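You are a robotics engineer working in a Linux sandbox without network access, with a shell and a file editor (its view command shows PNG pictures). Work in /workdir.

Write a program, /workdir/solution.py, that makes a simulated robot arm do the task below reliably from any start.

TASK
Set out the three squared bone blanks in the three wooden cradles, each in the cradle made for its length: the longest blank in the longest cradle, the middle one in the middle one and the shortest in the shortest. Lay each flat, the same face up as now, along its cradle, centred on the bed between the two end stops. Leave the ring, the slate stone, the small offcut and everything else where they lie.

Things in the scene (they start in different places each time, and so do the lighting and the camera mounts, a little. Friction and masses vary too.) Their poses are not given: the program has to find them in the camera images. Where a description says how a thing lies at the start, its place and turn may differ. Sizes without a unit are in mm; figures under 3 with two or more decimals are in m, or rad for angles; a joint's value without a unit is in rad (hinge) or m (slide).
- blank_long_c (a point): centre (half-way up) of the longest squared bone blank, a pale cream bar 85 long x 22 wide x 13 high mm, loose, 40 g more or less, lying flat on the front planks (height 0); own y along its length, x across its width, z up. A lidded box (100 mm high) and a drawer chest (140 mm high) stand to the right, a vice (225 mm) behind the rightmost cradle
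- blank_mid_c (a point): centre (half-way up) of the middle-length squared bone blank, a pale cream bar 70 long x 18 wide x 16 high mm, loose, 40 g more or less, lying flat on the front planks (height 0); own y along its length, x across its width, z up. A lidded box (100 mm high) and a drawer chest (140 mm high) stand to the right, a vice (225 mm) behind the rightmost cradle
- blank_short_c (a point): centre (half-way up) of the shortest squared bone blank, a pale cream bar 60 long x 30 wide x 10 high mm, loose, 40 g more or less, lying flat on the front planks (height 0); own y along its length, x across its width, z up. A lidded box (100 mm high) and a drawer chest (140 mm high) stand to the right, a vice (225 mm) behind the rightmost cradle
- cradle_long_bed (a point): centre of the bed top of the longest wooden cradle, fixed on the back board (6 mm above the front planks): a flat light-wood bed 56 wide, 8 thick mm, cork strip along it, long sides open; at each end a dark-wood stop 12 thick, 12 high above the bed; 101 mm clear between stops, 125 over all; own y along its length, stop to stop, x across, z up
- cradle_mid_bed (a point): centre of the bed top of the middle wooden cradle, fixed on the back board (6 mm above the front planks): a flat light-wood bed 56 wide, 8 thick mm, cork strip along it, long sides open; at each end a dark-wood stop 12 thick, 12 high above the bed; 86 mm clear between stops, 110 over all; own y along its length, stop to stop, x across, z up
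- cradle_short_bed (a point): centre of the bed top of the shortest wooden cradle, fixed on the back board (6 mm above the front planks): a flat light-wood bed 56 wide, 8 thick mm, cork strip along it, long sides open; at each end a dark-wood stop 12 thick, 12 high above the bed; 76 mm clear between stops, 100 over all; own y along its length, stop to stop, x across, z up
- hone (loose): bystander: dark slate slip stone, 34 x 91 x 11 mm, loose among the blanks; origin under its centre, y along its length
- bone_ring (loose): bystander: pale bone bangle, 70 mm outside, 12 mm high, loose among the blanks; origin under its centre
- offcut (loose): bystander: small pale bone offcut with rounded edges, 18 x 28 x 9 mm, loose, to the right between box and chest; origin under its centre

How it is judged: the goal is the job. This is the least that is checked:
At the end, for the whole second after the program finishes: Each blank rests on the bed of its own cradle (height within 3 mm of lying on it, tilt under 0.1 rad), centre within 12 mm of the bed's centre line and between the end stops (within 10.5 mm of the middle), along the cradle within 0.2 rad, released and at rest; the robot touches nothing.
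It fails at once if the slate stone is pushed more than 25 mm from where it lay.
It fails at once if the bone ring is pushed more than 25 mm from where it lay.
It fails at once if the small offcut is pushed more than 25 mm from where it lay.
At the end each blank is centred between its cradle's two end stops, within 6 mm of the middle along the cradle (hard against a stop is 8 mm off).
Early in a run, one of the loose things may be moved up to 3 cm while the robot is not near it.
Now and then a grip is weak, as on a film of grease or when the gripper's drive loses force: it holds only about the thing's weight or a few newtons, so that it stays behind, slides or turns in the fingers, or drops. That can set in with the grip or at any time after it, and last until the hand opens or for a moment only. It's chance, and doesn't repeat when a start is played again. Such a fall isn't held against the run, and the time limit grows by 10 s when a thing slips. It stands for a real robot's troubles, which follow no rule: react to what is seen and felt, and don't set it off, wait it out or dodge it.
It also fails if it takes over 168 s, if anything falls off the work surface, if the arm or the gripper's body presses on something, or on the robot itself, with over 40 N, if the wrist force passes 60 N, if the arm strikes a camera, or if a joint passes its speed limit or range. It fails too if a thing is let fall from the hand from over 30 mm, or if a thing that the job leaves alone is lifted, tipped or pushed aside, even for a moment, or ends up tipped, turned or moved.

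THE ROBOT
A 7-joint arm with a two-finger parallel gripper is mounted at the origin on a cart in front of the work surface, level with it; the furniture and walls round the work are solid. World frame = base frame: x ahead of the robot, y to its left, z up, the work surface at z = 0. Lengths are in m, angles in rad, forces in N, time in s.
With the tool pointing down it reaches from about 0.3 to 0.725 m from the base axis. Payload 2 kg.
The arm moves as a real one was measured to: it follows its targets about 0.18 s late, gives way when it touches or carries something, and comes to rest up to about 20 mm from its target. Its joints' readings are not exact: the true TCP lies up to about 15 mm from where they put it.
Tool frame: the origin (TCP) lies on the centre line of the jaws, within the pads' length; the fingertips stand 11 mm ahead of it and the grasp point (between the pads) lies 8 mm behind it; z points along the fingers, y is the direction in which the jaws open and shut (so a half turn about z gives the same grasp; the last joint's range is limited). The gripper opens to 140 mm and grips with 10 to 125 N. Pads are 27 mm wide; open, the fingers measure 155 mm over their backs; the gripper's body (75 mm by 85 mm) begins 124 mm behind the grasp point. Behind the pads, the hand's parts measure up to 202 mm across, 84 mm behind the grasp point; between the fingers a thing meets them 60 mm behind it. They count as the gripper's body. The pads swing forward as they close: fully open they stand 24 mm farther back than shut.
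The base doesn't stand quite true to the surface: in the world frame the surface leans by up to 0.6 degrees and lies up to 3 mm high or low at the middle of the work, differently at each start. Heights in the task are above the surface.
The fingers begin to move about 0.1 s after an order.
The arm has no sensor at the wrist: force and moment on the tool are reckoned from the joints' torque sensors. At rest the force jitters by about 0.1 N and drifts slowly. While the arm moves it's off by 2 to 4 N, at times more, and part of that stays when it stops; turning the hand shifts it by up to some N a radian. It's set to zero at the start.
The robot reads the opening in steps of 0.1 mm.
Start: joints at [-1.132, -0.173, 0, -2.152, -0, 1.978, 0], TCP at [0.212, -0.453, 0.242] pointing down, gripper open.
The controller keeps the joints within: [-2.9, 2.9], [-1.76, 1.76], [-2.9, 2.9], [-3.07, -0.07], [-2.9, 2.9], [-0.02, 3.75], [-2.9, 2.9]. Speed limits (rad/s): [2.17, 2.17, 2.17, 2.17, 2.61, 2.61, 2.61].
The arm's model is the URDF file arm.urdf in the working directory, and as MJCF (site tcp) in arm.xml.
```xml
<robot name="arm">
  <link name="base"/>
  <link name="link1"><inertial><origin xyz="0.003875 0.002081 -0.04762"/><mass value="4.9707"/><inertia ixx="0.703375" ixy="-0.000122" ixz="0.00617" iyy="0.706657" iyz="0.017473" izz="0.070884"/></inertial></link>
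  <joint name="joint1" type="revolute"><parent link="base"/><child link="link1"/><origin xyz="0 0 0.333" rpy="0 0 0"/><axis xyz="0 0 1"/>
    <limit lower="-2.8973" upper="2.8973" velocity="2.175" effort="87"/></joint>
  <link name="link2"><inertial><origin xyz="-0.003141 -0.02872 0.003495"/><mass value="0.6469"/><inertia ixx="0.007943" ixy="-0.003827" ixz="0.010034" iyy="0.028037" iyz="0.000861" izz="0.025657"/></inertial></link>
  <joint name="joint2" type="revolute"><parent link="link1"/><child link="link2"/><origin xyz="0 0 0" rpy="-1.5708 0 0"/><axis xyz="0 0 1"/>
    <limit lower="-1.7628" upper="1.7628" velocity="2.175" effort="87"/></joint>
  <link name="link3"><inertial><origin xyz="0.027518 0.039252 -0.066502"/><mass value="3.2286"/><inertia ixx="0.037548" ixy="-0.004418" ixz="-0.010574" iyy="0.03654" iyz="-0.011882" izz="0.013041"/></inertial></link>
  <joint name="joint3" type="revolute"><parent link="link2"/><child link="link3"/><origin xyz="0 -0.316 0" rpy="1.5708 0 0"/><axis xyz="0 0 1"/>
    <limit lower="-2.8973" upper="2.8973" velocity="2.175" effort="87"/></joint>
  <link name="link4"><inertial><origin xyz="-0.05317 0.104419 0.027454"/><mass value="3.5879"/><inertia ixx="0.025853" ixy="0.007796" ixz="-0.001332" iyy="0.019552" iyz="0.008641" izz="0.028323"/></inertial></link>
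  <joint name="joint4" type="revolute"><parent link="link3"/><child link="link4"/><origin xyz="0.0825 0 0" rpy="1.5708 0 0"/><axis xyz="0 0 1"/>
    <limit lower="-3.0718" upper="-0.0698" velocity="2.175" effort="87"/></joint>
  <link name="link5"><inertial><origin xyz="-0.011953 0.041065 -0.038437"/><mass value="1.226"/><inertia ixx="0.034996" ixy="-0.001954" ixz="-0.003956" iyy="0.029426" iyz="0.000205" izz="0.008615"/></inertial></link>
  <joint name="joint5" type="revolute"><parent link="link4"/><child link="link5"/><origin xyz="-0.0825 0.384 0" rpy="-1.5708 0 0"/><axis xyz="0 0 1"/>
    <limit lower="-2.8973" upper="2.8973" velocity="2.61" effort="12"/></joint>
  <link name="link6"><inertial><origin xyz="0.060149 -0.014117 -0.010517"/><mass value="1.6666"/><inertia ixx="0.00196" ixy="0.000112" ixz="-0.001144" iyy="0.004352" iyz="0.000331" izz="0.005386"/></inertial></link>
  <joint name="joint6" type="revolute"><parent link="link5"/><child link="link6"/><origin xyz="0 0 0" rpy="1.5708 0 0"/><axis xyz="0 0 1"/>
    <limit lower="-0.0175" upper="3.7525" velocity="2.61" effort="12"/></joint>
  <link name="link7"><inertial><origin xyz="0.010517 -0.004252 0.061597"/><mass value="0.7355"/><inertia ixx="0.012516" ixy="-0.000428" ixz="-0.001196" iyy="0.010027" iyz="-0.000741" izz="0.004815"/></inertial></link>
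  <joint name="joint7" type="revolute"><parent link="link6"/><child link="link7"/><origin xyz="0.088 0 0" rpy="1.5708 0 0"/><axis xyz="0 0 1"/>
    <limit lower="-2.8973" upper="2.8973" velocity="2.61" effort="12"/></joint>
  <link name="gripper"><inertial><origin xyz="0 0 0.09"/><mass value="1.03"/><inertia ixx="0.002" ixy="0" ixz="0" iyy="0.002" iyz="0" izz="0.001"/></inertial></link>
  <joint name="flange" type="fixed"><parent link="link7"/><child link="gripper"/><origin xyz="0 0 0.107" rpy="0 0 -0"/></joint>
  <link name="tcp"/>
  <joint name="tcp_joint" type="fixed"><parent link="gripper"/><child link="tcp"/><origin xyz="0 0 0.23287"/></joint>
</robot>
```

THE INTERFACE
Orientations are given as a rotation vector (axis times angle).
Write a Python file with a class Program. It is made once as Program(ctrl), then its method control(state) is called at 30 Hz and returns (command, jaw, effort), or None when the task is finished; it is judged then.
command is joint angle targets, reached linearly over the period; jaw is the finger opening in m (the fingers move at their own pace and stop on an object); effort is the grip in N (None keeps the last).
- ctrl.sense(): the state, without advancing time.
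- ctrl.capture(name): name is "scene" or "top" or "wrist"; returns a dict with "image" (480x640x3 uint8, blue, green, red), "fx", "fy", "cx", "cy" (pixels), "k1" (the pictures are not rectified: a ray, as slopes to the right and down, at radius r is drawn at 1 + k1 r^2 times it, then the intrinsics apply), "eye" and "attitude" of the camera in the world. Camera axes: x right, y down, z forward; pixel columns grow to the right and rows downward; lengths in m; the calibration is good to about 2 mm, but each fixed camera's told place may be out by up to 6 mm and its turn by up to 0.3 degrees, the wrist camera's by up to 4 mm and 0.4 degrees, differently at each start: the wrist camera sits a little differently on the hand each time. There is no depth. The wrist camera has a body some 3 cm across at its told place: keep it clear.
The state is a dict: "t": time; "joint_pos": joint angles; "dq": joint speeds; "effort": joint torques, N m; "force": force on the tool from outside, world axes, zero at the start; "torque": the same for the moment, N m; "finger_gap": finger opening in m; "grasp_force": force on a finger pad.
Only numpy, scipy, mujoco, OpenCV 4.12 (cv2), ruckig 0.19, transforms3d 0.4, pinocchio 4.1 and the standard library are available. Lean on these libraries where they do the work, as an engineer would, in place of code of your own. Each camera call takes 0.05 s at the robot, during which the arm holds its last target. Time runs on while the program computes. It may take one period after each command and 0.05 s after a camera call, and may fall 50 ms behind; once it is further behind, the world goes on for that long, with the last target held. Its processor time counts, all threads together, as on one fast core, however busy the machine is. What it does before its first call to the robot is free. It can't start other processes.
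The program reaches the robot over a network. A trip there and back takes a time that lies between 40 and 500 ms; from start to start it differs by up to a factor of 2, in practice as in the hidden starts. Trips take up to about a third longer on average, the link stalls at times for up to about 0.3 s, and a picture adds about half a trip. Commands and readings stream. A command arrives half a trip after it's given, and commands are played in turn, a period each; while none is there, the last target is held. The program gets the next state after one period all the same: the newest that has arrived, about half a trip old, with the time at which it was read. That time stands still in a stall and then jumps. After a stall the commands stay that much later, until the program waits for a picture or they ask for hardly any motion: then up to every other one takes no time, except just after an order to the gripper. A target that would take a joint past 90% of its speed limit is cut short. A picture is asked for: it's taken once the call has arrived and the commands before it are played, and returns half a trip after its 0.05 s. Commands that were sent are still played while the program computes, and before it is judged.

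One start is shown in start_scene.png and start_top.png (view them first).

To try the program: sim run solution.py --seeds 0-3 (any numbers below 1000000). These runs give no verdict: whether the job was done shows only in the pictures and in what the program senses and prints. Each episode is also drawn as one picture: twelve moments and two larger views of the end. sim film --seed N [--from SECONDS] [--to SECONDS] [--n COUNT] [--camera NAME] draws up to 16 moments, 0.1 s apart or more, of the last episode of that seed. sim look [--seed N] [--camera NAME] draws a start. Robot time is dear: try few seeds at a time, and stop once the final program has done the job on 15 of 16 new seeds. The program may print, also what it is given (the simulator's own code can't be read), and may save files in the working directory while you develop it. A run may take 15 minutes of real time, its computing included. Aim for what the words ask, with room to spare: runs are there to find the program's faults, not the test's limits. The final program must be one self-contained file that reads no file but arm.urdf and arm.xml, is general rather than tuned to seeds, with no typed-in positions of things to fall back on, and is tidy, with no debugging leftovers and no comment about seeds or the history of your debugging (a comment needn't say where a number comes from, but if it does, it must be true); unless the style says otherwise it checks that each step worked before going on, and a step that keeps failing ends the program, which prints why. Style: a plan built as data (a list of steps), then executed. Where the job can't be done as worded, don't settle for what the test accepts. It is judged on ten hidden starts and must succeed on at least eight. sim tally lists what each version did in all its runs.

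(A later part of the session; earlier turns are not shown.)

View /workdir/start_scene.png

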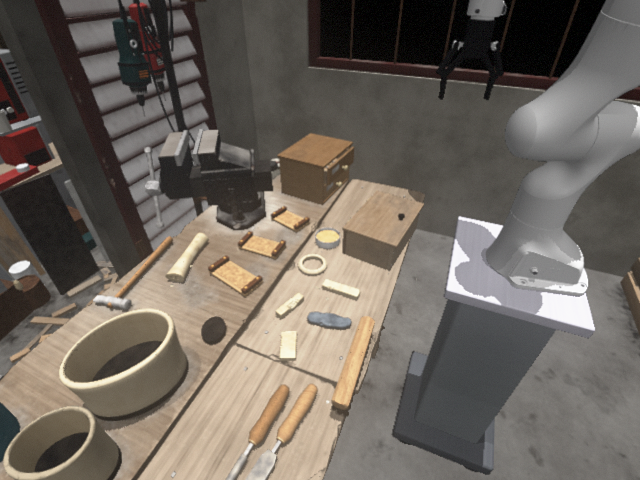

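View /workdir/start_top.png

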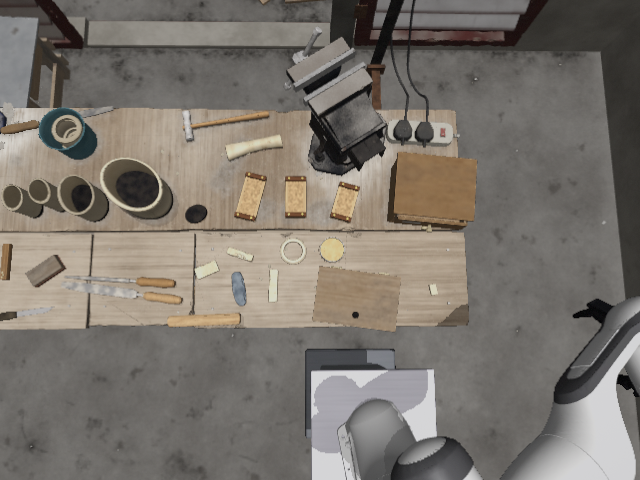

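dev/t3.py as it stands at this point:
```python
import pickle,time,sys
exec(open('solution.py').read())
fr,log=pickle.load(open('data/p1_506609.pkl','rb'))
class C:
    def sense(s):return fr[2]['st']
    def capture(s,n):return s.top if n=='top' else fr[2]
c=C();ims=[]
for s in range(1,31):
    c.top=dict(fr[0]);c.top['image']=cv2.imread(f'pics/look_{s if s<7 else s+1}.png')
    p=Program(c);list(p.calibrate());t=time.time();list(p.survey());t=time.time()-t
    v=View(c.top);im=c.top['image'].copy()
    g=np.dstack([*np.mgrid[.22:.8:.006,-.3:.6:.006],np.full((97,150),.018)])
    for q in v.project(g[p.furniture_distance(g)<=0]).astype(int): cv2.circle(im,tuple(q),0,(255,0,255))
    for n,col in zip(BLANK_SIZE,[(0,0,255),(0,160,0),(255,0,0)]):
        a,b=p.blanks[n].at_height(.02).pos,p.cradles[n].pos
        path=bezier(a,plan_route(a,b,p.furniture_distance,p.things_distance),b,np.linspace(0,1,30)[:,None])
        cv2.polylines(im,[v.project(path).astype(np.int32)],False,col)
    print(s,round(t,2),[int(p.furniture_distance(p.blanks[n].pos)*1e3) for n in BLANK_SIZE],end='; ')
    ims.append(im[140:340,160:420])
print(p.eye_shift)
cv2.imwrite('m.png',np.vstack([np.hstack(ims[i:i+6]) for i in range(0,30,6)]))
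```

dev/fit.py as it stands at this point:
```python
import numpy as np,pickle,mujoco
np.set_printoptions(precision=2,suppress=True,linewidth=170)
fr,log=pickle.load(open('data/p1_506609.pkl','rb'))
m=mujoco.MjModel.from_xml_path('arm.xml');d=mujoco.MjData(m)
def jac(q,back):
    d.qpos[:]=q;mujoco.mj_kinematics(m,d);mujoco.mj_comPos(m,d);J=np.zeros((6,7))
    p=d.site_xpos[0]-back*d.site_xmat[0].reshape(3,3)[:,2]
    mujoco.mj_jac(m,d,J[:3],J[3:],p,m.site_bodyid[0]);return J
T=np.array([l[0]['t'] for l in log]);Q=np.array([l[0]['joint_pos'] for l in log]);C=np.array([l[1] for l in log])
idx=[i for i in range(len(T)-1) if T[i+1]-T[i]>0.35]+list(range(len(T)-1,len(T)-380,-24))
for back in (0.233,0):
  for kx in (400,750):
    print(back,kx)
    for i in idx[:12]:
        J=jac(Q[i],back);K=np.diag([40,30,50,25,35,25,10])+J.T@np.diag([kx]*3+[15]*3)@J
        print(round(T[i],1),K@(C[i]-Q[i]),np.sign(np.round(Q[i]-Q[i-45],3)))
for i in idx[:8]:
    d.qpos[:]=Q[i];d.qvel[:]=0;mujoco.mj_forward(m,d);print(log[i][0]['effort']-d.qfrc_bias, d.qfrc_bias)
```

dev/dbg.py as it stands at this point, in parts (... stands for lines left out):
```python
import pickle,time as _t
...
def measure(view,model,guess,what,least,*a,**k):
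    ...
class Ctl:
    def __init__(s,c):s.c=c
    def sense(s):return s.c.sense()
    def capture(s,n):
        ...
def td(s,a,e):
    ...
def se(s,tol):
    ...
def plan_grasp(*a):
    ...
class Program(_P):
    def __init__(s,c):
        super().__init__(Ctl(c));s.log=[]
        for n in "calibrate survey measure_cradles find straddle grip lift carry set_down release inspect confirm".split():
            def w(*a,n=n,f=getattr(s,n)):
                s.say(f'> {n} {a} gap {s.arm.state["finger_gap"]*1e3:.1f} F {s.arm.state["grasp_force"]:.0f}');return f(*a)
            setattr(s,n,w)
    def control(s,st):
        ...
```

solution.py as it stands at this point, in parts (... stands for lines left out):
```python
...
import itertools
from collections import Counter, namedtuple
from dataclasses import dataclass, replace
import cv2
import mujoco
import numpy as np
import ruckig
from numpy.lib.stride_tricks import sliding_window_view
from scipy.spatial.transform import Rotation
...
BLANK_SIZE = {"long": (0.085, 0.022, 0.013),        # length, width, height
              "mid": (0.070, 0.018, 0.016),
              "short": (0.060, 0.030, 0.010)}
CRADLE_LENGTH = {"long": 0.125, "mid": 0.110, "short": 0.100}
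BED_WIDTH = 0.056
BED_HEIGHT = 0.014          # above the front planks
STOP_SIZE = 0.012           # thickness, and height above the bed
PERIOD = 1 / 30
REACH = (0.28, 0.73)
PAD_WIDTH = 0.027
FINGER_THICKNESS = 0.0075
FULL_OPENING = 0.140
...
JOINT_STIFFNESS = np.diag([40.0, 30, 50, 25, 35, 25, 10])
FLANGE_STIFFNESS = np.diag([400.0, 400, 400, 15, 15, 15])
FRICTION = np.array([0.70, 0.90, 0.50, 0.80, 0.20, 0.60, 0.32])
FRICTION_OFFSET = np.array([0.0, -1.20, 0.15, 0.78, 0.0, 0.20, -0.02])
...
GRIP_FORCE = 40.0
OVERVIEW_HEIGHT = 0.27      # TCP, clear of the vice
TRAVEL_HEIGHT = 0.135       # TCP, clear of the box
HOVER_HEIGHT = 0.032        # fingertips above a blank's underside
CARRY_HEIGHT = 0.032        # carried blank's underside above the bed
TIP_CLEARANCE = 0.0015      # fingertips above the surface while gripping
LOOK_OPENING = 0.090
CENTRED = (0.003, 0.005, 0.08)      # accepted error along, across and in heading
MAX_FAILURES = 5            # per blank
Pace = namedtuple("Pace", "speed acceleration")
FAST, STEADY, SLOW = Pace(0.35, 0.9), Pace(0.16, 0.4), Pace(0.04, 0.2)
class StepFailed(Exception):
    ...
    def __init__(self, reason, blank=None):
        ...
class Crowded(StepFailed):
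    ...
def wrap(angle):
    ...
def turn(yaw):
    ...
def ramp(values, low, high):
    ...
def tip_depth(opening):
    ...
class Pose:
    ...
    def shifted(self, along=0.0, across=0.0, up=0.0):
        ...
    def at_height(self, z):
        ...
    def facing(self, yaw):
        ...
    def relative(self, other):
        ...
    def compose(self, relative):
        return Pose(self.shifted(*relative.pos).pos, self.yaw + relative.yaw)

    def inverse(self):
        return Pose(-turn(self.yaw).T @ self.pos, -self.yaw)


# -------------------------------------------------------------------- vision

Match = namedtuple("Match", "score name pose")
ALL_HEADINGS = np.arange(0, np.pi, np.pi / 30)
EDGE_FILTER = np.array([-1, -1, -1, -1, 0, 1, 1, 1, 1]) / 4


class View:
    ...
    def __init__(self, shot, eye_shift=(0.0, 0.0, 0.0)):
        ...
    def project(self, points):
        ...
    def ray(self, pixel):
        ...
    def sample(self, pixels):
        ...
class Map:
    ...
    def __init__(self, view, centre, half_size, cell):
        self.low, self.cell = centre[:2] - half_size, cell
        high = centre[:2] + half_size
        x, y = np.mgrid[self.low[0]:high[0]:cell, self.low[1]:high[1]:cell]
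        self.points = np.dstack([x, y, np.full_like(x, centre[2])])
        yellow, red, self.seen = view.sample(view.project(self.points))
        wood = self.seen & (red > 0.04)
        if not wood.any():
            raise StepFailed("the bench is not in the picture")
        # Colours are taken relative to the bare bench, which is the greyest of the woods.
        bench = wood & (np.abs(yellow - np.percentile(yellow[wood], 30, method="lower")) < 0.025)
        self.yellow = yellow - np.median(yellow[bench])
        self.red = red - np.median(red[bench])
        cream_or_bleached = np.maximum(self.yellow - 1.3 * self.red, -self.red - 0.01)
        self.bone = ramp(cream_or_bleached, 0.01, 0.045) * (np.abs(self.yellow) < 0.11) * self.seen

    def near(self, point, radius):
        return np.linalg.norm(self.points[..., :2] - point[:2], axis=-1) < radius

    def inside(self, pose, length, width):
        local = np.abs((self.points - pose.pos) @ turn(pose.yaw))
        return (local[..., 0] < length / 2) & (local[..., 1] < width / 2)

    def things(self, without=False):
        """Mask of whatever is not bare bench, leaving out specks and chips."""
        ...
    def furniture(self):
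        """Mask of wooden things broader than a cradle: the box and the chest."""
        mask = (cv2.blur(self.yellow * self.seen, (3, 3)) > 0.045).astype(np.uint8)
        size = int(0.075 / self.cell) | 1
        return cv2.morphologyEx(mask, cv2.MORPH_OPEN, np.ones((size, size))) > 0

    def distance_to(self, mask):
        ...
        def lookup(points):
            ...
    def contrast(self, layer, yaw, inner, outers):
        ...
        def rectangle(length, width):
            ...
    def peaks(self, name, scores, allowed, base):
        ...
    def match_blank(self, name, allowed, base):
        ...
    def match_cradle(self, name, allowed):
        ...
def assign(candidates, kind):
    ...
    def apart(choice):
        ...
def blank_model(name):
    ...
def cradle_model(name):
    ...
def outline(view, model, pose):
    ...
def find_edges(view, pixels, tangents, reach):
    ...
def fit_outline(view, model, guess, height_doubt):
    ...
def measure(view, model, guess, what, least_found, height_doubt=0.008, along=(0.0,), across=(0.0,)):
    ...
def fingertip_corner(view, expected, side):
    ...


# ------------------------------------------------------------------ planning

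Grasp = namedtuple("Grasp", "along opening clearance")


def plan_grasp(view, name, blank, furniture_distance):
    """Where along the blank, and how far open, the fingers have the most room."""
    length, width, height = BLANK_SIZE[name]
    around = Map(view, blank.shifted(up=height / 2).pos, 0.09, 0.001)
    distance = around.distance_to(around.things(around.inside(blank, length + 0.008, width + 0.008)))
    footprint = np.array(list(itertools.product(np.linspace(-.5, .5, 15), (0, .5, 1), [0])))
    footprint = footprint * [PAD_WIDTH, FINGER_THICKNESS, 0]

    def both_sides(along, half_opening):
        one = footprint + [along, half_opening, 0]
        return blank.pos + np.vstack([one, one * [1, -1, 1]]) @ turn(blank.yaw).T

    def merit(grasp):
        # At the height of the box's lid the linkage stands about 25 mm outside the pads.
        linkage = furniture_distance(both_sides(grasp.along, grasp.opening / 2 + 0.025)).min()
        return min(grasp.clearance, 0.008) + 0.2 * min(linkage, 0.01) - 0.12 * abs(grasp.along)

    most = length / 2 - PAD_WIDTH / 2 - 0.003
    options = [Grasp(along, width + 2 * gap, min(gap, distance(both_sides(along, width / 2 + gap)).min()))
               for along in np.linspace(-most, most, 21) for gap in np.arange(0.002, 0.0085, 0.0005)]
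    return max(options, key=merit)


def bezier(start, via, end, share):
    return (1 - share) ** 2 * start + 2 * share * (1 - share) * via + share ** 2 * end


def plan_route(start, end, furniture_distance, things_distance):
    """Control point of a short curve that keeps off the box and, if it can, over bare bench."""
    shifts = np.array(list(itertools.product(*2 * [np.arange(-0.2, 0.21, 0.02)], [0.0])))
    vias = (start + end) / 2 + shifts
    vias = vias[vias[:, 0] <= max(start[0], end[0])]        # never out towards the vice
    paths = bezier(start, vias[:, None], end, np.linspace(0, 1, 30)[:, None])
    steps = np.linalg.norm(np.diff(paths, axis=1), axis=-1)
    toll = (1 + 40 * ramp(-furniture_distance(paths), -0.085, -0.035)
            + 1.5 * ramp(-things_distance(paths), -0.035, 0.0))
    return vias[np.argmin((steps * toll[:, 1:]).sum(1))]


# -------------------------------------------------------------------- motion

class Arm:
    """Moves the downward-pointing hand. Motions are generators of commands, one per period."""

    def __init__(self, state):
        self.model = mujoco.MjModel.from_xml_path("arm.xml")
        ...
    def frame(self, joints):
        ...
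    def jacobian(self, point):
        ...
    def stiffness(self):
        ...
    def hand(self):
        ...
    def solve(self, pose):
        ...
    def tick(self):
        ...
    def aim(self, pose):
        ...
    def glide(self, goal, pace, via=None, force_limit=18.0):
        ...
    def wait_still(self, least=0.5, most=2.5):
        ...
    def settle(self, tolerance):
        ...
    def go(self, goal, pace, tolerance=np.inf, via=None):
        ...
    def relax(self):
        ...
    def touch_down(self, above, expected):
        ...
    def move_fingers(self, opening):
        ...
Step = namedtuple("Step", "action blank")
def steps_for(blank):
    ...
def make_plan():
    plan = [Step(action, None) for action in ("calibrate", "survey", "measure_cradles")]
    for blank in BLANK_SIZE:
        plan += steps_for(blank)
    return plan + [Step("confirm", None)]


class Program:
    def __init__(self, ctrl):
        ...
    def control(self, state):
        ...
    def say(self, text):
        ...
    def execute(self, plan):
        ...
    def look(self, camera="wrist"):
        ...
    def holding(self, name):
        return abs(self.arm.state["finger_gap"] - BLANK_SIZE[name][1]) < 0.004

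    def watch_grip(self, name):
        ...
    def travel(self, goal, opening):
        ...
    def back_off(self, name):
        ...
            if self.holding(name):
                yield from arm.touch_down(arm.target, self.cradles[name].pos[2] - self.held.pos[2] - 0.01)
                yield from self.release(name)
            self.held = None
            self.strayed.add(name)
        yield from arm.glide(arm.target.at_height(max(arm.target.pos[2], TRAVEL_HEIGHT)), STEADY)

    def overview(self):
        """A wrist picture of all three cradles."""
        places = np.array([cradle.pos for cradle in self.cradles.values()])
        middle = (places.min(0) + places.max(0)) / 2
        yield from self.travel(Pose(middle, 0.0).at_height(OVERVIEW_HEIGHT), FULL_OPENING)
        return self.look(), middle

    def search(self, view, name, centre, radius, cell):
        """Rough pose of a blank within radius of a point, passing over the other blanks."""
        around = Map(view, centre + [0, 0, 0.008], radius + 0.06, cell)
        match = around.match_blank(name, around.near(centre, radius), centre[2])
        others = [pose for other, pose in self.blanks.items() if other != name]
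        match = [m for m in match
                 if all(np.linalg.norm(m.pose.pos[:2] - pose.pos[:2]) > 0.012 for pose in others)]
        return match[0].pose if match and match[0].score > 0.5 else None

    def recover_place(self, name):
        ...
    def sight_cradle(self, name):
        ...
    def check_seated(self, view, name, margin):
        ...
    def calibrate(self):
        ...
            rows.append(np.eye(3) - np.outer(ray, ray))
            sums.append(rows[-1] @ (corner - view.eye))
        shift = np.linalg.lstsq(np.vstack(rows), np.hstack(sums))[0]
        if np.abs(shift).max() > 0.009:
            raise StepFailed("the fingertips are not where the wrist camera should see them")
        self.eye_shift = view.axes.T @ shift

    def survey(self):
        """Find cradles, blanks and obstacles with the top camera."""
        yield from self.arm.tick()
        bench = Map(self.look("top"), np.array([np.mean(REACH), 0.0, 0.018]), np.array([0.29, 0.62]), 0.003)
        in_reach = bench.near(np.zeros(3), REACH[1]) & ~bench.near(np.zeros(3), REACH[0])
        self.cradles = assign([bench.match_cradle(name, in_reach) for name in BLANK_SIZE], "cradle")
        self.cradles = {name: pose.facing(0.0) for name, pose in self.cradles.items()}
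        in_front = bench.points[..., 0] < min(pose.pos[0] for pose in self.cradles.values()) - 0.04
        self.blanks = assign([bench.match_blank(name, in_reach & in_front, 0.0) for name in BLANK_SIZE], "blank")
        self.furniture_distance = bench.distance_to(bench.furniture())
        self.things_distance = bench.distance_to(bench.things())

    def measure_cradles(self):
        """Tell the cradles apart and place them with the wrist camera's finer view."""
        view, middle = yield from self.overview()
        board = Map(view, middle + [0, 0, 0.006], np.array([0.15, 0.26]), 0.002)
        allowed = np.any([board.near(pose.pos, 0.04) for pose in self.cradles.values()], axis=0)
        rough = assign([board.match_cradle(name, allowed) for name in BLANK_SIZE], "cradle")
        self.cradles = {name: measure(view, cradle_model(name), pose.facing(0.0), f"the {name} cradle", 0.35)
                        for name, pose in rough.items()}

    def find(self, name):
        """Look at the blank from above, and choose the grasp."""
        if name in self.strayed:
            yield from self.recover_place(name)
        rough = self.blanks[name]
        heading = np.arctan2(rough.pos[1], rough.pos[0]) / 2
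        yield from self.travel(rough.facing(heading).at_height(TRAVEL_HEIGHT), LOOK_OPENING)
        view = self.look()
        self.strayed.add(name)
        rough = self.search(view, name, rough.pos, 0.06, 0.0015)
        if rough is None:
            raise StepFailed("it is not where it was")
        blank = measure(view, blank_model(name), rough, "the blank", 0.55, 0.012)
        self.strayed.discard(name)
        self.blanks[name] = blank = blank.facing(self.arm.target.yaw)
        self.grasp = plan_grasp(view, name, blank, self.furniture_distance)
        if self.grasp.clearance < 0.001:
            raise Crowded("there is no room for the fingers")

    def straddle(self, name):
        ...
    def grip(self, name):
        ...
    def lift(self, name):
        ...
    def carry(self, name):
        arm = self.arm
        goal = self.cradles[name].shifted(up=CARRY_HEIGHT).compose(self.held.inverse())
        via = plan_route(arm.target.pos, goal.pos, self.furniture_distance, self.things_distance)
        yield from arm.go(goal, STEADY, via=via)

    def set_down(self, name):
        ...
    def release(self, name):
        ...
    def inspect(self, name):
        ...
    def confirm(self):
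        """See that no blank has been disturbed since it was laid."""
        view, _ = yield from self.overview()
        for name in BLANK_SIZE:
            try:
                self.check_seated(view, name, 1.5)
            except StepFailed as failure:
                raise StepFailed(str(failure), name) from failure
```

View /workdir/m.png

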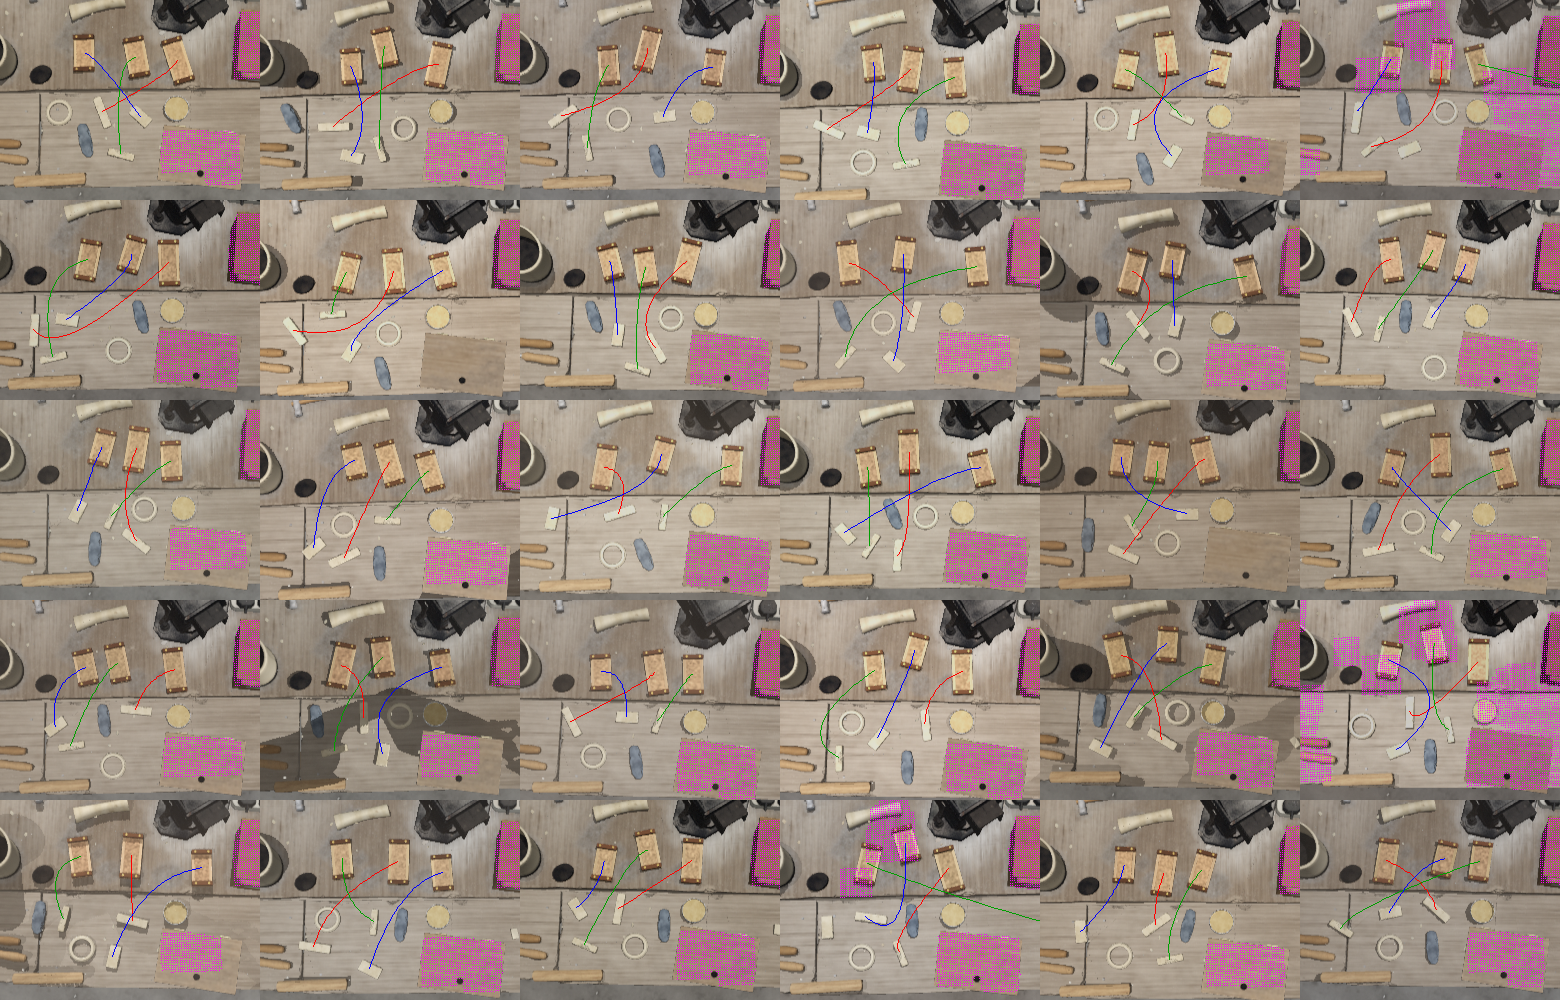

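```bash
cd /workdir; python - <<'E'
import re
s=open('solution.py').read()
def rep(a,b):
    global s
    assert s.count(a)==1,a
    s=s.replace(a,b)
rep('''        wood = self.seen & (red > 0.04)
        if not wood.any():
            raise StepFailed("the bench is not in the picture")
        # Colours are taken relative to the bare bench, which is the greyest of the woods.
        bench = wood & (np.abs(yellow - np.percentile(yellow[wood], 30, method="lower")) < 0.025)
''','''        if not self.seen.any():
            raise StepFailed("the bench is not in the picture")
        # Colours are taken relative to the bare bench, which fills most of any map.
        bench = self.seen & (np.abs(yellow - np.median(yellow[self.seen])) < 0.025)
''')
rep('''        mask = (cv2.blur(self.yellow * self.seen, (3, 3)) > 0.045).astype(np.uint8)
        size = int(0.075 / self.cell) | 1
''','''        mask = cv2.medianBlur((self.yellow * self.seen > 0.035).astype(np.uint8), 7)
        size = int(0.09 / self.cell) | 1
''')
rep('''def plan_grasp(view, name, blank, furniture_distance):''','''def plan_grasp(view, name, blank, cradles, furniture_distance):''')
rep('''0.09, 0.001)
    distance = around.distance_to(around.things(around.inside(blank, length + 0.008, width + 0.008)))
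''','''0.12, 0.001)
    harmless, stops = around.inside(blank, length + 0.008, width + 0.008), False
    for size, cradle in cradles.items():
        whole = CRADLE_LENGTH[size]
        if np.all(np.abs(cradle.relative(blank).pos[:2]) < [whole / 2, BED_WIDTH / 2]):
            harmless |= around.inside(cradle, whole + 0.016, BED_WIDTH + 0.016)
            stops = (around.inside(cradle, whole, BED_WIDTH)
                     & ~around.inside(cradle, whole - 2 * STOP_SIZE, BED_WIDTH))
    distance = around.distance_to(around.things(harmless) | stops)
''')
a=s.index('def plan_route');b=s.index('# -------------------------------------------------------------------- motion')
s=s[:a]+'''def plan_route(start, end, things_distance):
    """Control point of a short curve that runs over bare bench where it can.

    The box stands to the right of the blanks, so the curve turns right only near the cradles.
    """
    earliest = start[0] if end[1] > start[1] else end[0] - 0.06
    vias = np.array([[x, start[1] + y, (start[2] + end[2]) / 2]
                     for x in np.linspace(min(earliest, end[0]), end[0], 12)
                     for y in np.linspace(0.0, max(end[1] - start[1], 0.0) + 0.1, 12)])
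    paths = bezier(start, vias[:, None], end, np.linspace(0, 1, 30)[:, None])
    steps = np.linalg.norm(np.diff(paths, axis=1), axis=-1)
    toll = 1 + 1.5 * ramp(-things_distance(paths[:, 1:]), -0.035, 0.0)
    return vias[np.argmin((steps * toll).sum(1))]


'''+s[b:]
rep("plan_grasp(view, name, blank, self.furniture_distance)","plan_grasp(view, name, blank, self.cradles, self.furniture_distance)")
rep("goal.pos, self.furniture_distance, self.things_distance","goal.pos, self.things_distance")
open('solution.py','w').write(s)
E
sed -i 's/p.furniture_distance,p.things_distance/p.things_distance/' dev/t3.py; python dev/t3.py
```

View /workdir/m.png

```text
1 1.19 [171, 106, 69]; 2 1.17 [254, 121, 196]; 3 1.19 [349, 264, 82]; 4 1.15 [319, 94, 208]; 5 1.2 [201, 85, 85]; 6 1.16 [292, 235, 136]; 7 1.12 [335, 274, 252]; 8 1.2 [355, 261, 196]; 9 1.18 [89, 136, 196]; 10 1.16 [82, 244, 115]; 11 1.18 [195, 247, 100]; 12 1.2 [302, 226, 97]; 13 1.16 [82, 162, 255]; 14 1.2 [214, 120, 298]; 15 1.17 [196, 85, 375]; 16 1.07 [130, 203, 279]; 17 1.14 [226, 207, 76]; 18 1.18 [236, 94, 53]; 19 1.21 [105, 247, 298]; 20 1.21 [164, 227, 97]; 21 1.22 [302, 84, 159]; 22 1.22 [78, 281, 186]; 23 1.28 [93, 177, 253]; 24 1.24 [170, 58, 184]; 25 1.2 [81, 269, 121]; 26 1.19 [287, 141, 136]; 27 1.18 [172, 247, 287]; 28 1.18 [97, 436, 145]; 29 1.21 [145, 94, 343]; 30 1.21 [107, 342, 218]; [-0.0010572  -0.00274639 -0.00101819]
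```

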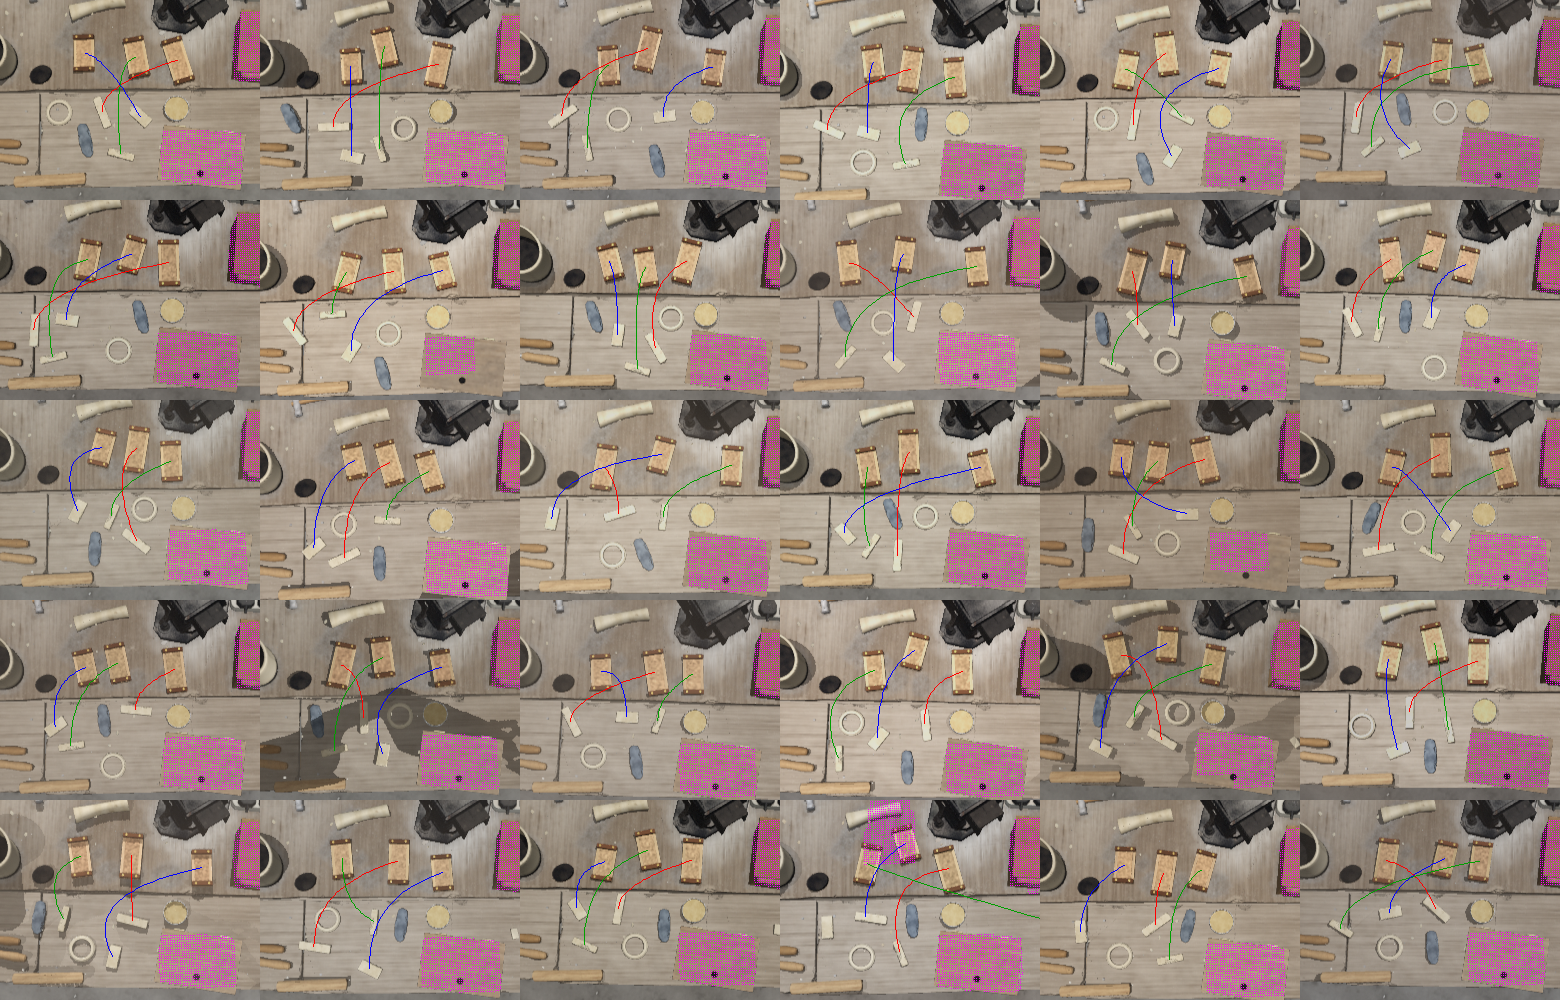

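```bash
cd /workdir; sed -i 's/end\[0\] - 0.06/end[0] - 0.11/' solution.py; cat > dev/t4.py <<'E'
import pickle,time,sys
exec(open('solution.py').read())
fr,log=pickle.load(open('data/p1_506609.pkl','rb'))
rows=[]
for s in (28,6,24):
    top=dict(fr[0]);top['image']=cv2.imread(f'pics/look_{s if s<7 else s+1}.png')
    v=View(top);b=Map(v,np.array([np.mean(REACH), 0.0, 0.018]), np.array([0.29, 0.62]), 0.003)
    im=cv2.remap(top['image'],v.project(b.points).astype(np.float32),None,1)
    g=lambda x:cv2.cvtColor((x*255).astype(np.uint8),cv2.COLOR_GRAY2BGR)
    rows.append(np.hstack([im,g(b.bone),g(ramp(b.yellow,-.1,.1)),g(ramp(b.yellow-1.3*b.red,-.1,.1))]))
    ok=b.near(np.zeros(3),.73)&(b.points[...,0]<.55)
    for n in BLANK_SIZE:print(s,n,[(round(float(m.score),2),m.pose.pos[:2].round(2).tolist()) for m in b.match_blank(n,ok,0)])
cv2.imwrite('m.png',np.vstack(rows))
E
python dev/t4.py
```

View /workdir/m.png

```text
28 long [(0.68, [0.36, 0.27]), (0.56, [0.46, 0.34]), (0.48, [0.28, -0.61]), (0.43, [0.24, -0.57])]
28 mid [(0.6, [0.36, 0.26]), (0.52, [0.28, -0.61]), (0.49, [0.22, -0.56]), (0.49, [0.44, 0.45])]
28 short [(0.61, [0.46, 0.36]), (0.6, [0.45, 0.33]), (0.55, [0.43, 0.46]), (0.55, [0.28, -0.61])]
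6 long [(0.74, [0.38, 0.39]), (0.74, [0.46, 0.44]), (0.43, [0.36, 0.3]), (0.39, [0.43, 0.44])]
6 mid [(0.74, [0.38, 0.39]), (0.51, [0.38, 0.3]), (0.46, [0.45, 0.44]), (0.39, [0.48, 0.44])]
6 short [(0.77, [0.37, 0.3]), (0.67, [0.47, 0.43]), (0.62, [0.44, 0.44]), (0.58, [0.38, 0.4])]
24 long [(0.79, [0.47, 0.29]), (0.7, [0.42, 0.19]), (0.43, [0.36, 0.33]), (0.38, [0.5, 0.3])]
24 mid [(0.77, [0.42, 0.19]), (0.56, [0.48, 0.29]), (0.5, [0.37, 0.33]), (0.41, [0.45, 0.3])]
24 short [(0.78, [0.37, 0.33]), (0.58, [0.48, 0.29]), (0.55, [0.45, 0.3]), (0.52, [0.41, 0.19])]
```

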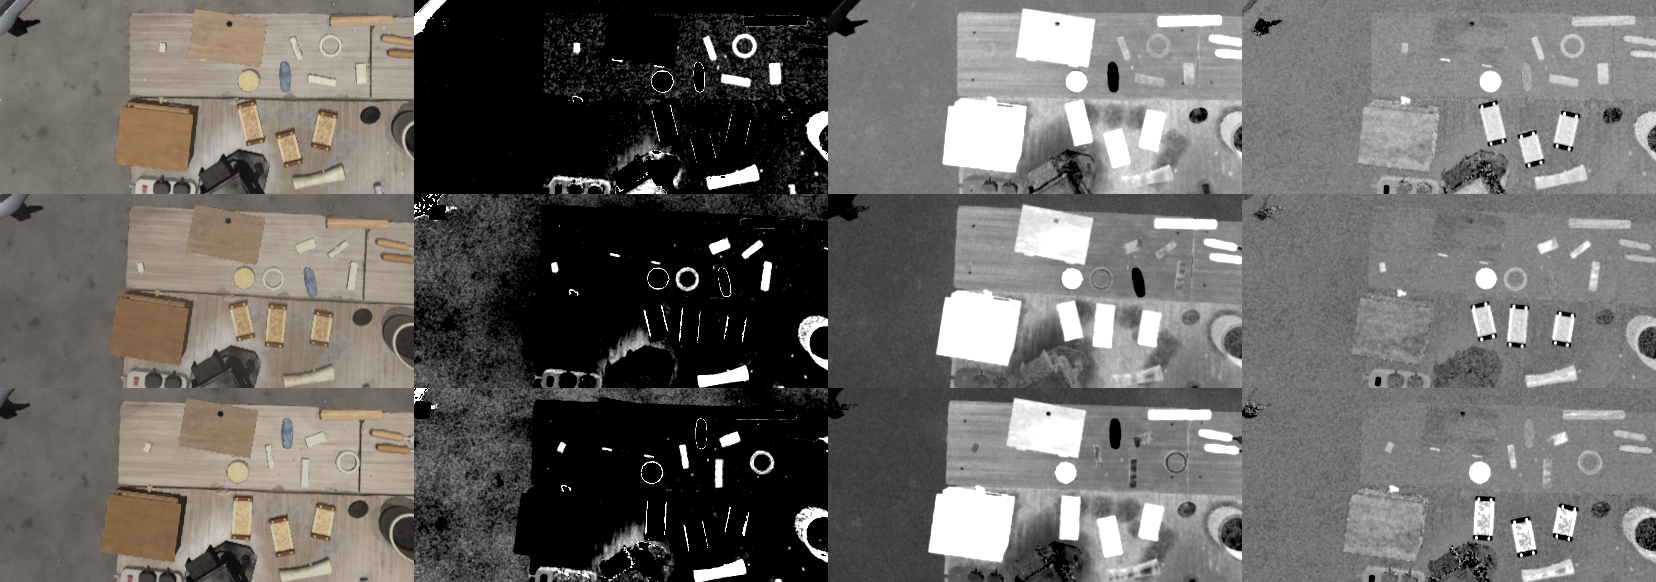

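```bash
cd /workdir; cat > dev/ed.py <<'E'
s=open('/workdir/solution.py').read()
def rep(a,b):
    global s
    assert s.count(a)==1,(s.count(a),a)
    s=s.replace(a,b)
def between(a,b,new):
    global s
    i=s.index(a);j=s.index(b,i);s=s[:i]+new+s[j:]
def save():open('/workdir/solution.py','w').write(s)
E
python - <<'E'
exec(open('dev/ed.py').read())
between('    def survey(self)','    def find(self','''    def survey(self):
        """Find cradles, blanks and obstacles roughly with the top camera."""
        yield from self.arm.tick()
        view = self.look("top")
        bench = Map(view, np.array([np.mean(REACH), 0.0, 0.018]), np.array([0.29, 0.62]), 0.003)
        cradles = assign([bench.match_cradle(name, bench.in_reach()) for name in BLANK_SIZE], "cradle")
        self.cradles = {name: pose.facing(0.0) for name, pose in cradles.items()}
        planks = self.planks(view, 0.0025)
        self.blanks = assign([planks.match_blank(name, planks.in_reach(), 0.0) for name in BLANK_SIZE], "blank")
        self.furniture_distance = planks.distance_to(planks.furniture())
        self.things_distance = bench.distance_to(bench.things())

    def measure_cradles(self):
        """Tell the cradles apart and place them with the wrist camera's finer view."""
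        view = yield from self.overview(self.cradles)
        board = Map(view, middle_of(self.cradles) + [0, 0, 0.006], np.array([0.15, 0.26]), 0.002)
        allowed = np.any([board.near(pose.pos, 0.04) for pose in self.cradles.values()], axis=0)
        rough = assign([board.match_cradle(name, allowed) for name in BLANK_SIZE], "cradle")
        self.cradles = {name: measure(view, cradle_model(name), pose.facing(0.0), f"the {name} cradle", 0.35)
                        for name, pose in rough.items()}

    def measure_blanks(self):
        """Tell the blanks apart with the wrist camera, looking past the fingers."""
        view = yield from self.overview(self.blanks, 0.05)
        planks = Map(view, middle_of(self.blanks) + [0, 0, 0.008], np.array([0.15, 0.27]), 0.002)
        allowed = planks.points[..., 0] < self.cradle_row() - 0.06
        self.blanks = assign([planks.match_blank(name, allowed, 0.0) for name in BLANK_SIZE], "blank")

''')
between('    def overview(self)','    def search(','''    def overview(self, poses, ahead=0.0):
        """A wrist picture from high above a group of things."""
        above = Pose(middle_of(poses), 0.0).shifted(ahead).at_height(OVERVIEW_HEIGHT)
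        yield from self.travel(above, FULL_OPENING)
        return self.look()

    def cradle_row(self):
        return min(pose.pos[0] for pose in self.cradles.values())

    def planks(self, view, cell):
        """A map of the bench within reach in front of the cradles."""
        near, far = REACH[0] - 0.02, self.cradle_row() - 0.05
        centre = np.array([(near + far) / 2, middle_of(self.cradles)[1], 0.008])
        return Map(view, centre, np.array([(far - near) / 2, 0.42]), cell)

''')
rep("view, _ = yield from self.overview()","view = yield from self.overview(self.cradles)")
rep('''    def inside(self''','''    def in_reach(self):
        return self.near(np.zeros(2), REACH[1]) & ~self.near(np.zeros(2), REACH[0])

    def inside(self''')
rep('''# -------------------------------------------------------------------- vision''','''def middle_of(poses):
    places = np.array([pose.pos for pose in poses.values()])
    return (places.min(0) + places.max(0)) / 2


# -------------------------------------------------------------------- vision''')
rep('"survey", "measure_cradles")','"survey", "measure_cradles", "measure_blanks")')
rep("BLANK_SIZE[name][1]) < 0.004","BLANK_SIZE[name][1]) < 0.003")
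save()
E
sed -i 's/measure_cradles find/measure_cradles measure_blanks find/' dev/dbg.py; python dev/t3.py; sim run dev/dbg.py --seeds 2
```

```text
1 0.97 [454, 106, 72]; 2 0.98 [257, 123, 198]; 3 0.98 [352, 267, 82]; 4 0.95 [317, 96, 210]; 5 1.02 [203, 87, 86]; 6 1.01 [294, 236, 136]; 7 0.99 [338, 278, 255]; 8 0.98 [1000, 1000, 1000]; 9 1.01 [89, 138, 197]; 10 0.99 [84, 246, 116]; 11 0.95 [197, 246, 101]; 12 1.08 [304, 226, 99]; 13 1.08 [86, 162, 258]; 14 0.95 [218, 122, 301]; 15 1.0 [198, 85, 381]; 16 0.99 [131, 206, 279]; 17 1.03 [1000, 1000, 1000]; 18 1.06 [240, 96, 52]; 19 1.04 [105, 248, 301]; 20 1.03 [164, 229, 98]; 21 1.03 [304, 86, 158]; 22 1.0 [79, 283, 188]; 23 0.99 [95, 178, 256]; 24 1.0 [174, 59, 188]; 25 1.0 [84, 271, 126]; 26 1.02 [288, 140, 138]; 27 1.0 [175, 248, 287]; 28 0.98 [193, 98, 306]; 29 0.98 [145, 91, 347]; 30 1.02 [107, 346, 221]; [-0.0010572  -0.00274639 -0.00101819]
seed 2: ran (132.56 s, 4.77 s of it while the program computed)
  peaks (forces smoothed over 0.04 s; joint_speed as a share of its limit): {'wrist_N': 11.74, 'joint_speed': 0.7}
  printed:
       0.0 s  > calibrate () gap 140.1 F 0
       0.0 s  > survey () gap 140.1 F 0
       0.9 s  > measure_cradles () gap 140.1 F 0
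            settle 0.9 tol inf [ 1.5  3.4 -1.1] 0.001
            fit the long cradle 0.73 d [-1.9 -0.1  4.1] -0.022 z 18.1
            fit the mid cradle 0.72 d [-1.6 -0.6  5.5] 0.011 z 19.5
            fit the short cradle 0.85 d [-1.6  1.   5.1] -0.038 z 19.1
       6.0 s  > measure_blanks () gap 140.1 F 0
            settle 0.9 tol inf [-2.7  1.7 -0.4] 0.001
       8.9 s  > find ('long',) gap 140.1 F 0
            settle 1.1 tol inf [-1.1  0.3 -3.9] -0.001
            fit the blank 1.00 d [0.1 0.7 2.9] 0.021 z 2.9
            grasp [ 0. 38.  8.]
      12.1 s  > straddle ('long',) gap 90.0 F 0
            settle 0.7 tol inf [-0.6 -0.1 -2.9] -0.001
            fit the blank 0.99 d [ 1.2  1.5 -0.1] 0.001 z 2.8
            settle 0.7 tol 2.0 [-0.9 -0.6 -0.4] -0.000
            settle 0.5 tol inf [-0.7 -0.9 10.2] -0.002
            touch 4.2 vs expected; miss [-0.7 -0.9 10.2] F [-1.3 -2.   4.7]
      17.9 s  > grip ('long',) gap 38.0 F 3
            settle 1.4 tol 1.5 [-0.1 -1.5 -0.5] -0.001
      20.9 s  > lift ('long',) gap 19.5 F 41
      22.6 s  > carry ('long',) gap 19.5 F 41
            settle 0.9 tol inf [ 2.  -0.7 -1.1] -0.000
      28.1 s  > set_down ('long',) gap 19.5 F 41
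            fit the held blank 0.48 d [-1.7 -0.1 -0.1] -0.005 z 48.8
            fit the stop 1.00 d [-6.2  1.8 -0.5] 0.010 z 17.6
            settle 0.7 tol 2.0 [-0.6  0.2 -1.9] -0.000
            settle 0.7 tol inf [0.9 0.8 7.4] -0.000
            touch 1.4 vs expected; miss [0.9 0.8 7.4] F [-0.9  2.1  4.1]
            fit the held blank 0.40 d [0.5 0.  0. ] 0.003 z 19.0
            fit the stop 0.99 d [-0.5  0.5 -0.9] -0.001 z 18.1
            settle 1.7 tol 2.0 [ 0.9  0.5 -0.4] 0.000
            settle 0.5 tol inf [1.2 0.6 7. ] 0.000
            touch 1.0 vs expected; miss [1.2 0.6 7. ] F [-3.7  0.5  5.7]
            fit the held blank 0.41 d [ 0. -0.  0.] -0.001 z 19.1
            fit the stop 0.86 d [-0.  -0.  -0.9] 0.000 z 18.2
      37.0 s  > release ('long',) gap 19.5 F 42
      38.8 s  > inspect ('long',) gap 38.0 F 0
            settle 0.7 tol inf [2.4 0.9 4.6] -0.000
            fit the cradle 0.79 d [ 2.3 -1.4 -0.5] -0.002 z 17.6
            fit the blank on its bed 0.99 d [ 0.7  0.5 -0. ] -0.008 z 17.6
      40.9 s  long blank lies +0.7 mm along, +0.5 mm across, -0.008 rad from centred
      40.9 s  > find ('mid',) gap 90.0 F 0
            settle 0.8 tol inf [-1.9  3.5  0.6] -0.007
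            fit the blank 0.97 d [-2.  -0.3  1. ] -0.012 z 1.0
            grasp [11.1 34.   8. ]
      43.7 s  > straddle ('mid',) gap 90.0 F 0
            settle 0.8 tol inf [-1.7  2.4 -2.3] 0.003
            fit the blank 0.96 d [-1.3  1.2 -0.2] 0.003 z 0.8
            settle 0.7 tol 2.0 [-0.6  1.2  0.1] -0.001
            settle 0.5 tol inf [-0.7  1.2 10.4] -0.001
            touch 4.4 vs expected; miss [-0.7  1.2 10.4] F [-2.1 -2.8  6.8]
      49.6 s  > grip ('mid',) gap 34.1 F 4
            settle 1.4 tol 1.5 [ 0.9  0.2 -0.3] -0.001
      52.8 s  > lift ('mid',) gap 15.6 F 42
      54.6 s  > carry ('mid',) gap 15.6 F 42
            settle 1.0 tol inf [ 0.9 -1.3 -1.1] -0.001
      58.3 s  > set_down ('mid',) gap 15.6 F 42
            fit the held blank 0.45 d [-2.5 -0.1 -0.1] -0.002 z 50.4
            fit the stop 1.00 d [-3.1  3.  -0.5] 0.006 z 19.0
            settle 1.6 tol 2.0 [ 0.8  0.1 -0.9] -0.001
            settle 0.5 tol inf [0.5 0.1 7.6] -0.001
            touch 1.6 vs expected; miss [0.5 0.1 7.6] F [ 2.8 -0.5  5.5]
            fit the held blank 0.47 d [-8.6 -0.  -0. ] -0.001 z 20.5
            fit the stop 0.99 d [-0.4  0.4 -0.9] -0.003 z 19.7
            settle 0.8 tol 2.0 [-0.3  0.4 -1.6] 0.001
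            settle 0.5 tol inf [-0.3  0.2  6.9] 0.000
            touch 0.9 vs expected; miss [-0.3  0.2  6.9] F [-1.8 -3.6  7.3]
            fit the held blank 0.50 d [ 8.5  0.  -0.1] 0.001 z 20.6
            fit the stop 0.99 d [ 0.2 -0.1 -0.9] 0.002 z 19.7
            settle 1.7 tol 2.0 [ 0.3 -0.1 -0.5] -0.000
            settle 0.5 tol inf [ 0.9 -0.1  6.7] -0.000
            touch 0.7 vs expected; miss [ 0.9 -0.1  6.7] F [-0.9 -0.   2.7]
            fit the held blank 0.42 d [ 0.7 -0.1  0. ] -0.004 z 20.5
            fit the stop 0.99 d [-0.2  0.2 -0.9] 0.000 z 19.6
      72.2 s  > release ('mid',) gap 15.6 F 42
      74.1 s  > inspect ('mid',) gap 34.1 F 0
            settle 0.7 tol inf [2.3 0.3 4.2] 0.000
            fit the cradle 0.79 d [ 1.5 -1.9  0.7] -0.002 z 20.3
            fit the blank on its bed 1.00 d [ 0.9 -0.3 -0. ] -0.004 z 20.3
      76.1 s  mid blank lies +0.9 mm along, -0.3 mm across, -0.004 rad from centred
      76.1 s  > find ('short',) gap 90.0 F 0
            settle 1.0 tol inf [1.1 3.1 1.2] 0.002
            fit the blank 1.00 d [ 0.7  0.3 -0.6] -0.035 z -0.6
            grasp [ 0. 46.  8.]
      79.2 s  > straddle ('short',) gap 90.0 F 0
            settle 0.8 tol inf [-0.8 -0.2 -2. ] -0.000
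            fit the blank 1.00 d [0.4 2.  0.8] 0.002 z 0.2
            settle 0.7 tol 2.0 [-0.6 -0.6 -0.1] -0.000
            settle 0.5 tol inf [-0.3 -0.8 11.4] -0.004
            touch 5.4 vs expected; miss [-0.3 -0.8 11.4] F [-1.1 -4.3  8.7]
      84.9 s  > grip ('short',) gap 46.1 F 5
            settle 1.4 tol 1.5 [ 0.7 -0.7 -0.1] -0.001
      88.0 s  > lift ('short',) gap 27.5 F 40
      89.9 s  > carry ('short',) gap 27.5 F 40
            settle 0.9 tol inf [ 0.6 -0.6 -1.1] 0.000
      93.7 s  > set_down ('short',) gap 27.5 F 40
            fit the held blank 0.48 d [-2.7 -0.1 -0.1] 0.003 z 49.9
            fit the stop 0.98 d [-1.3  4.7 -0.6] 0.005 z 18.5
            settle 1.0 tol 2.0 [ 0.8 -0.1 -1.4] 0.000
            settle 0.5 tol inf [ 0.5 -0.2  8.7] -0.000
            touch 2.7 vs expected; miss [ 0.5 -0.2  8.7] F [-0.4 -1.9  5.2]
            fit the held blank 0.49 d [-0.1  0.1 -0.1] 0.003 z 21.1
            fit the stop 0.85 d [-0.8  0.3 -0.9] -0.000 z 20.3
      98.1 s  > release ('short',) gap 27.5 F 41
     100.0 s  > inspect ('short',) gap 45.9 F 0
            settle 0.7 tol inf [2.  1.  4.3] -0.000
            fit the cradle 0.73 d [ 2.5 -1.4 -0.9] -0.002 z 19.4
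            fit the blank on its bed 1.00 d [ 1.  -0.6 -0. ] -0.009 z 19.4
     102.0 s  short blank lies +1.0 mm along, -0.6 mm across, -0.009 rad from centred
     102.0 s  > confirm () gap 90.0 F 0
            settle 0.7 tol inf [ 1.7 -3.7  4.4] -0.001
            fit the cradle 0.80 d [ 6.7 -2.4  0.4] -0.008 z 18.5
            fit the blank on its bed 1.00 d [ 0.6  0.8 -0. ] -0.013 z 18.5
     104.4 s  long blank lies +0.6 mm along, +0.8 mm across, -0.013 rad from centred
            fit the cradle 0.80 d [ 3.1 -3.7  0.7] -0.006 z 20.3
            fit the blank on its bed 0.87 d [-7.1 -0.3 -0. ] -0.008 z 20.3
     104.4 s  confirm mid failed: it lies -7.1 mm along, -0.3 mm across, -0.008 rad from centred
     105.1 s  > find ('mid',) gap 140.1 F 0
            settle 0.9 tol inf [-0.1  0.1 -7.5] -0.000
            fit the blank 0.98 d [-1.5 -0.2  4.4] 0.007 z 24.7
            grasp [ 0. 34.  8.]
     107.4 s  > straddle ('mid',) gap 90.0 F 0
            settle 0.8 tol inf [ 0.2  0.  -3.6] -0.000
            fit the blank 0.95 d [-1.   1.1 -0.6] 0.003 z 24.0
            settle 0.6 tol 2.0 [-0.1 -0.1 -0.7] -0.001
            settle 0.5 tol inf [ 0.2 -0.   3.1] -0.000
            settle 0.5 tol inf [ 0.2 -0.   9. ] -0.000
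            touch -3.0 vs expected; miss [ 0.2 -0.   9. ] F [-3.3  1.6  5.3]
     114.2 s  > grip ('mid',) gap 34.1 F 3
            settle 1.6 tol 1.5 [ 0.8  0.2 -0.7] -0.000
     117.4 s  > lift ('mid',) gap 15.7 F 42
     119.0 s  > carry ('mid',) gap 15.6 F 42
            settle 0.8 tol inf [ 1.   0.1 -2.5] -0.000
     120.2 s  > set_down ('mid',) gap 15.6 F 42
            fit the held blank 0.35 d [-1.9 -0.1 -0.1] 0.000 z 49.0
            fit the stop 1.00 d [ 0.7 -0.1 -0.6] 0.001 z 19.0
            settle 0.8 tol 2.0 [ 1.   0.4 -1.3] -0.000
            settle 0.5 tol inf [0.5 0.4 7.8] -0.000
            touch 1.8 vs expected; miss [0.5 0.4 7.8] F [-3.4 -1.4  4.6]
            fit the held blank 0.43 d [0.4 0.1 0. ] 0.008 z 20.9
            fit the stop 0.92 d [-0.6  0.5 -0.9] 0.001 z 19.9
     124.3 s  > release ('mid',) gap 15.7 F 43
     126.2 s  > inspect ('mid',) gap 34.1 F 0
            settle 0.7 tol inf [2.4 0.3 3.9] 0.000
            fit the cradle 0.70 d [ 1.7 -2.  -0.2] -0.004 z 19.8
            fit the blank on its bed 1.00 d [ 0.8 -0.1 -0. ] -0.005 z 19.7
     128.1 s  mid blank lies +0.8 mm along, -0.1 mm across, -0.005 rad from centred
     128.1 s  > confirm () gap 90.0 F 0
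            settle 0.9 tol inf [ 0.9 -0.   4.4] 0.000
            fit the cradle 0.77 d [ 6.8 -2.5  0.1] -0.009 z 18.3
            fit the blank on its bed 1.00 d [ 0.5  0.8 -0. ] -0.013 z 18.3
     130.7 s  long blank lies +0.5 mm along, +0.8 mm across, -0.013 rad from centred
            fit the cradle 0.78 d [ 3.2 -4.1 -0.2] -0.008 z 19.7
            fit the blank on its bed 1.00 d [ 0.6 -0.1 -0. ] -0.002 z 19.7
     130.7 s  mid blank lies +0.6 mm along, -0.1 mm across, -0.002 rad from centred
            fit the cradle 0.82 d [ 2.  -5.1 -1.2] -0.002 z 19.1
            fit the blank on its bed 1.00 d [ 1.2 -0.9 -0. ] -0.005 z 19.1
     130.7 s  short blank lies +1.2 mm along, -0.9 mm across, -0.005 rad from centred
     130.7 s  done: each blank lies centred in its cradle
    eye shift [-1.1 -2.8 -1.3] file 175414
seed 2 drawn, picture: /workdir/pics/film_4_2.png
1 run
```

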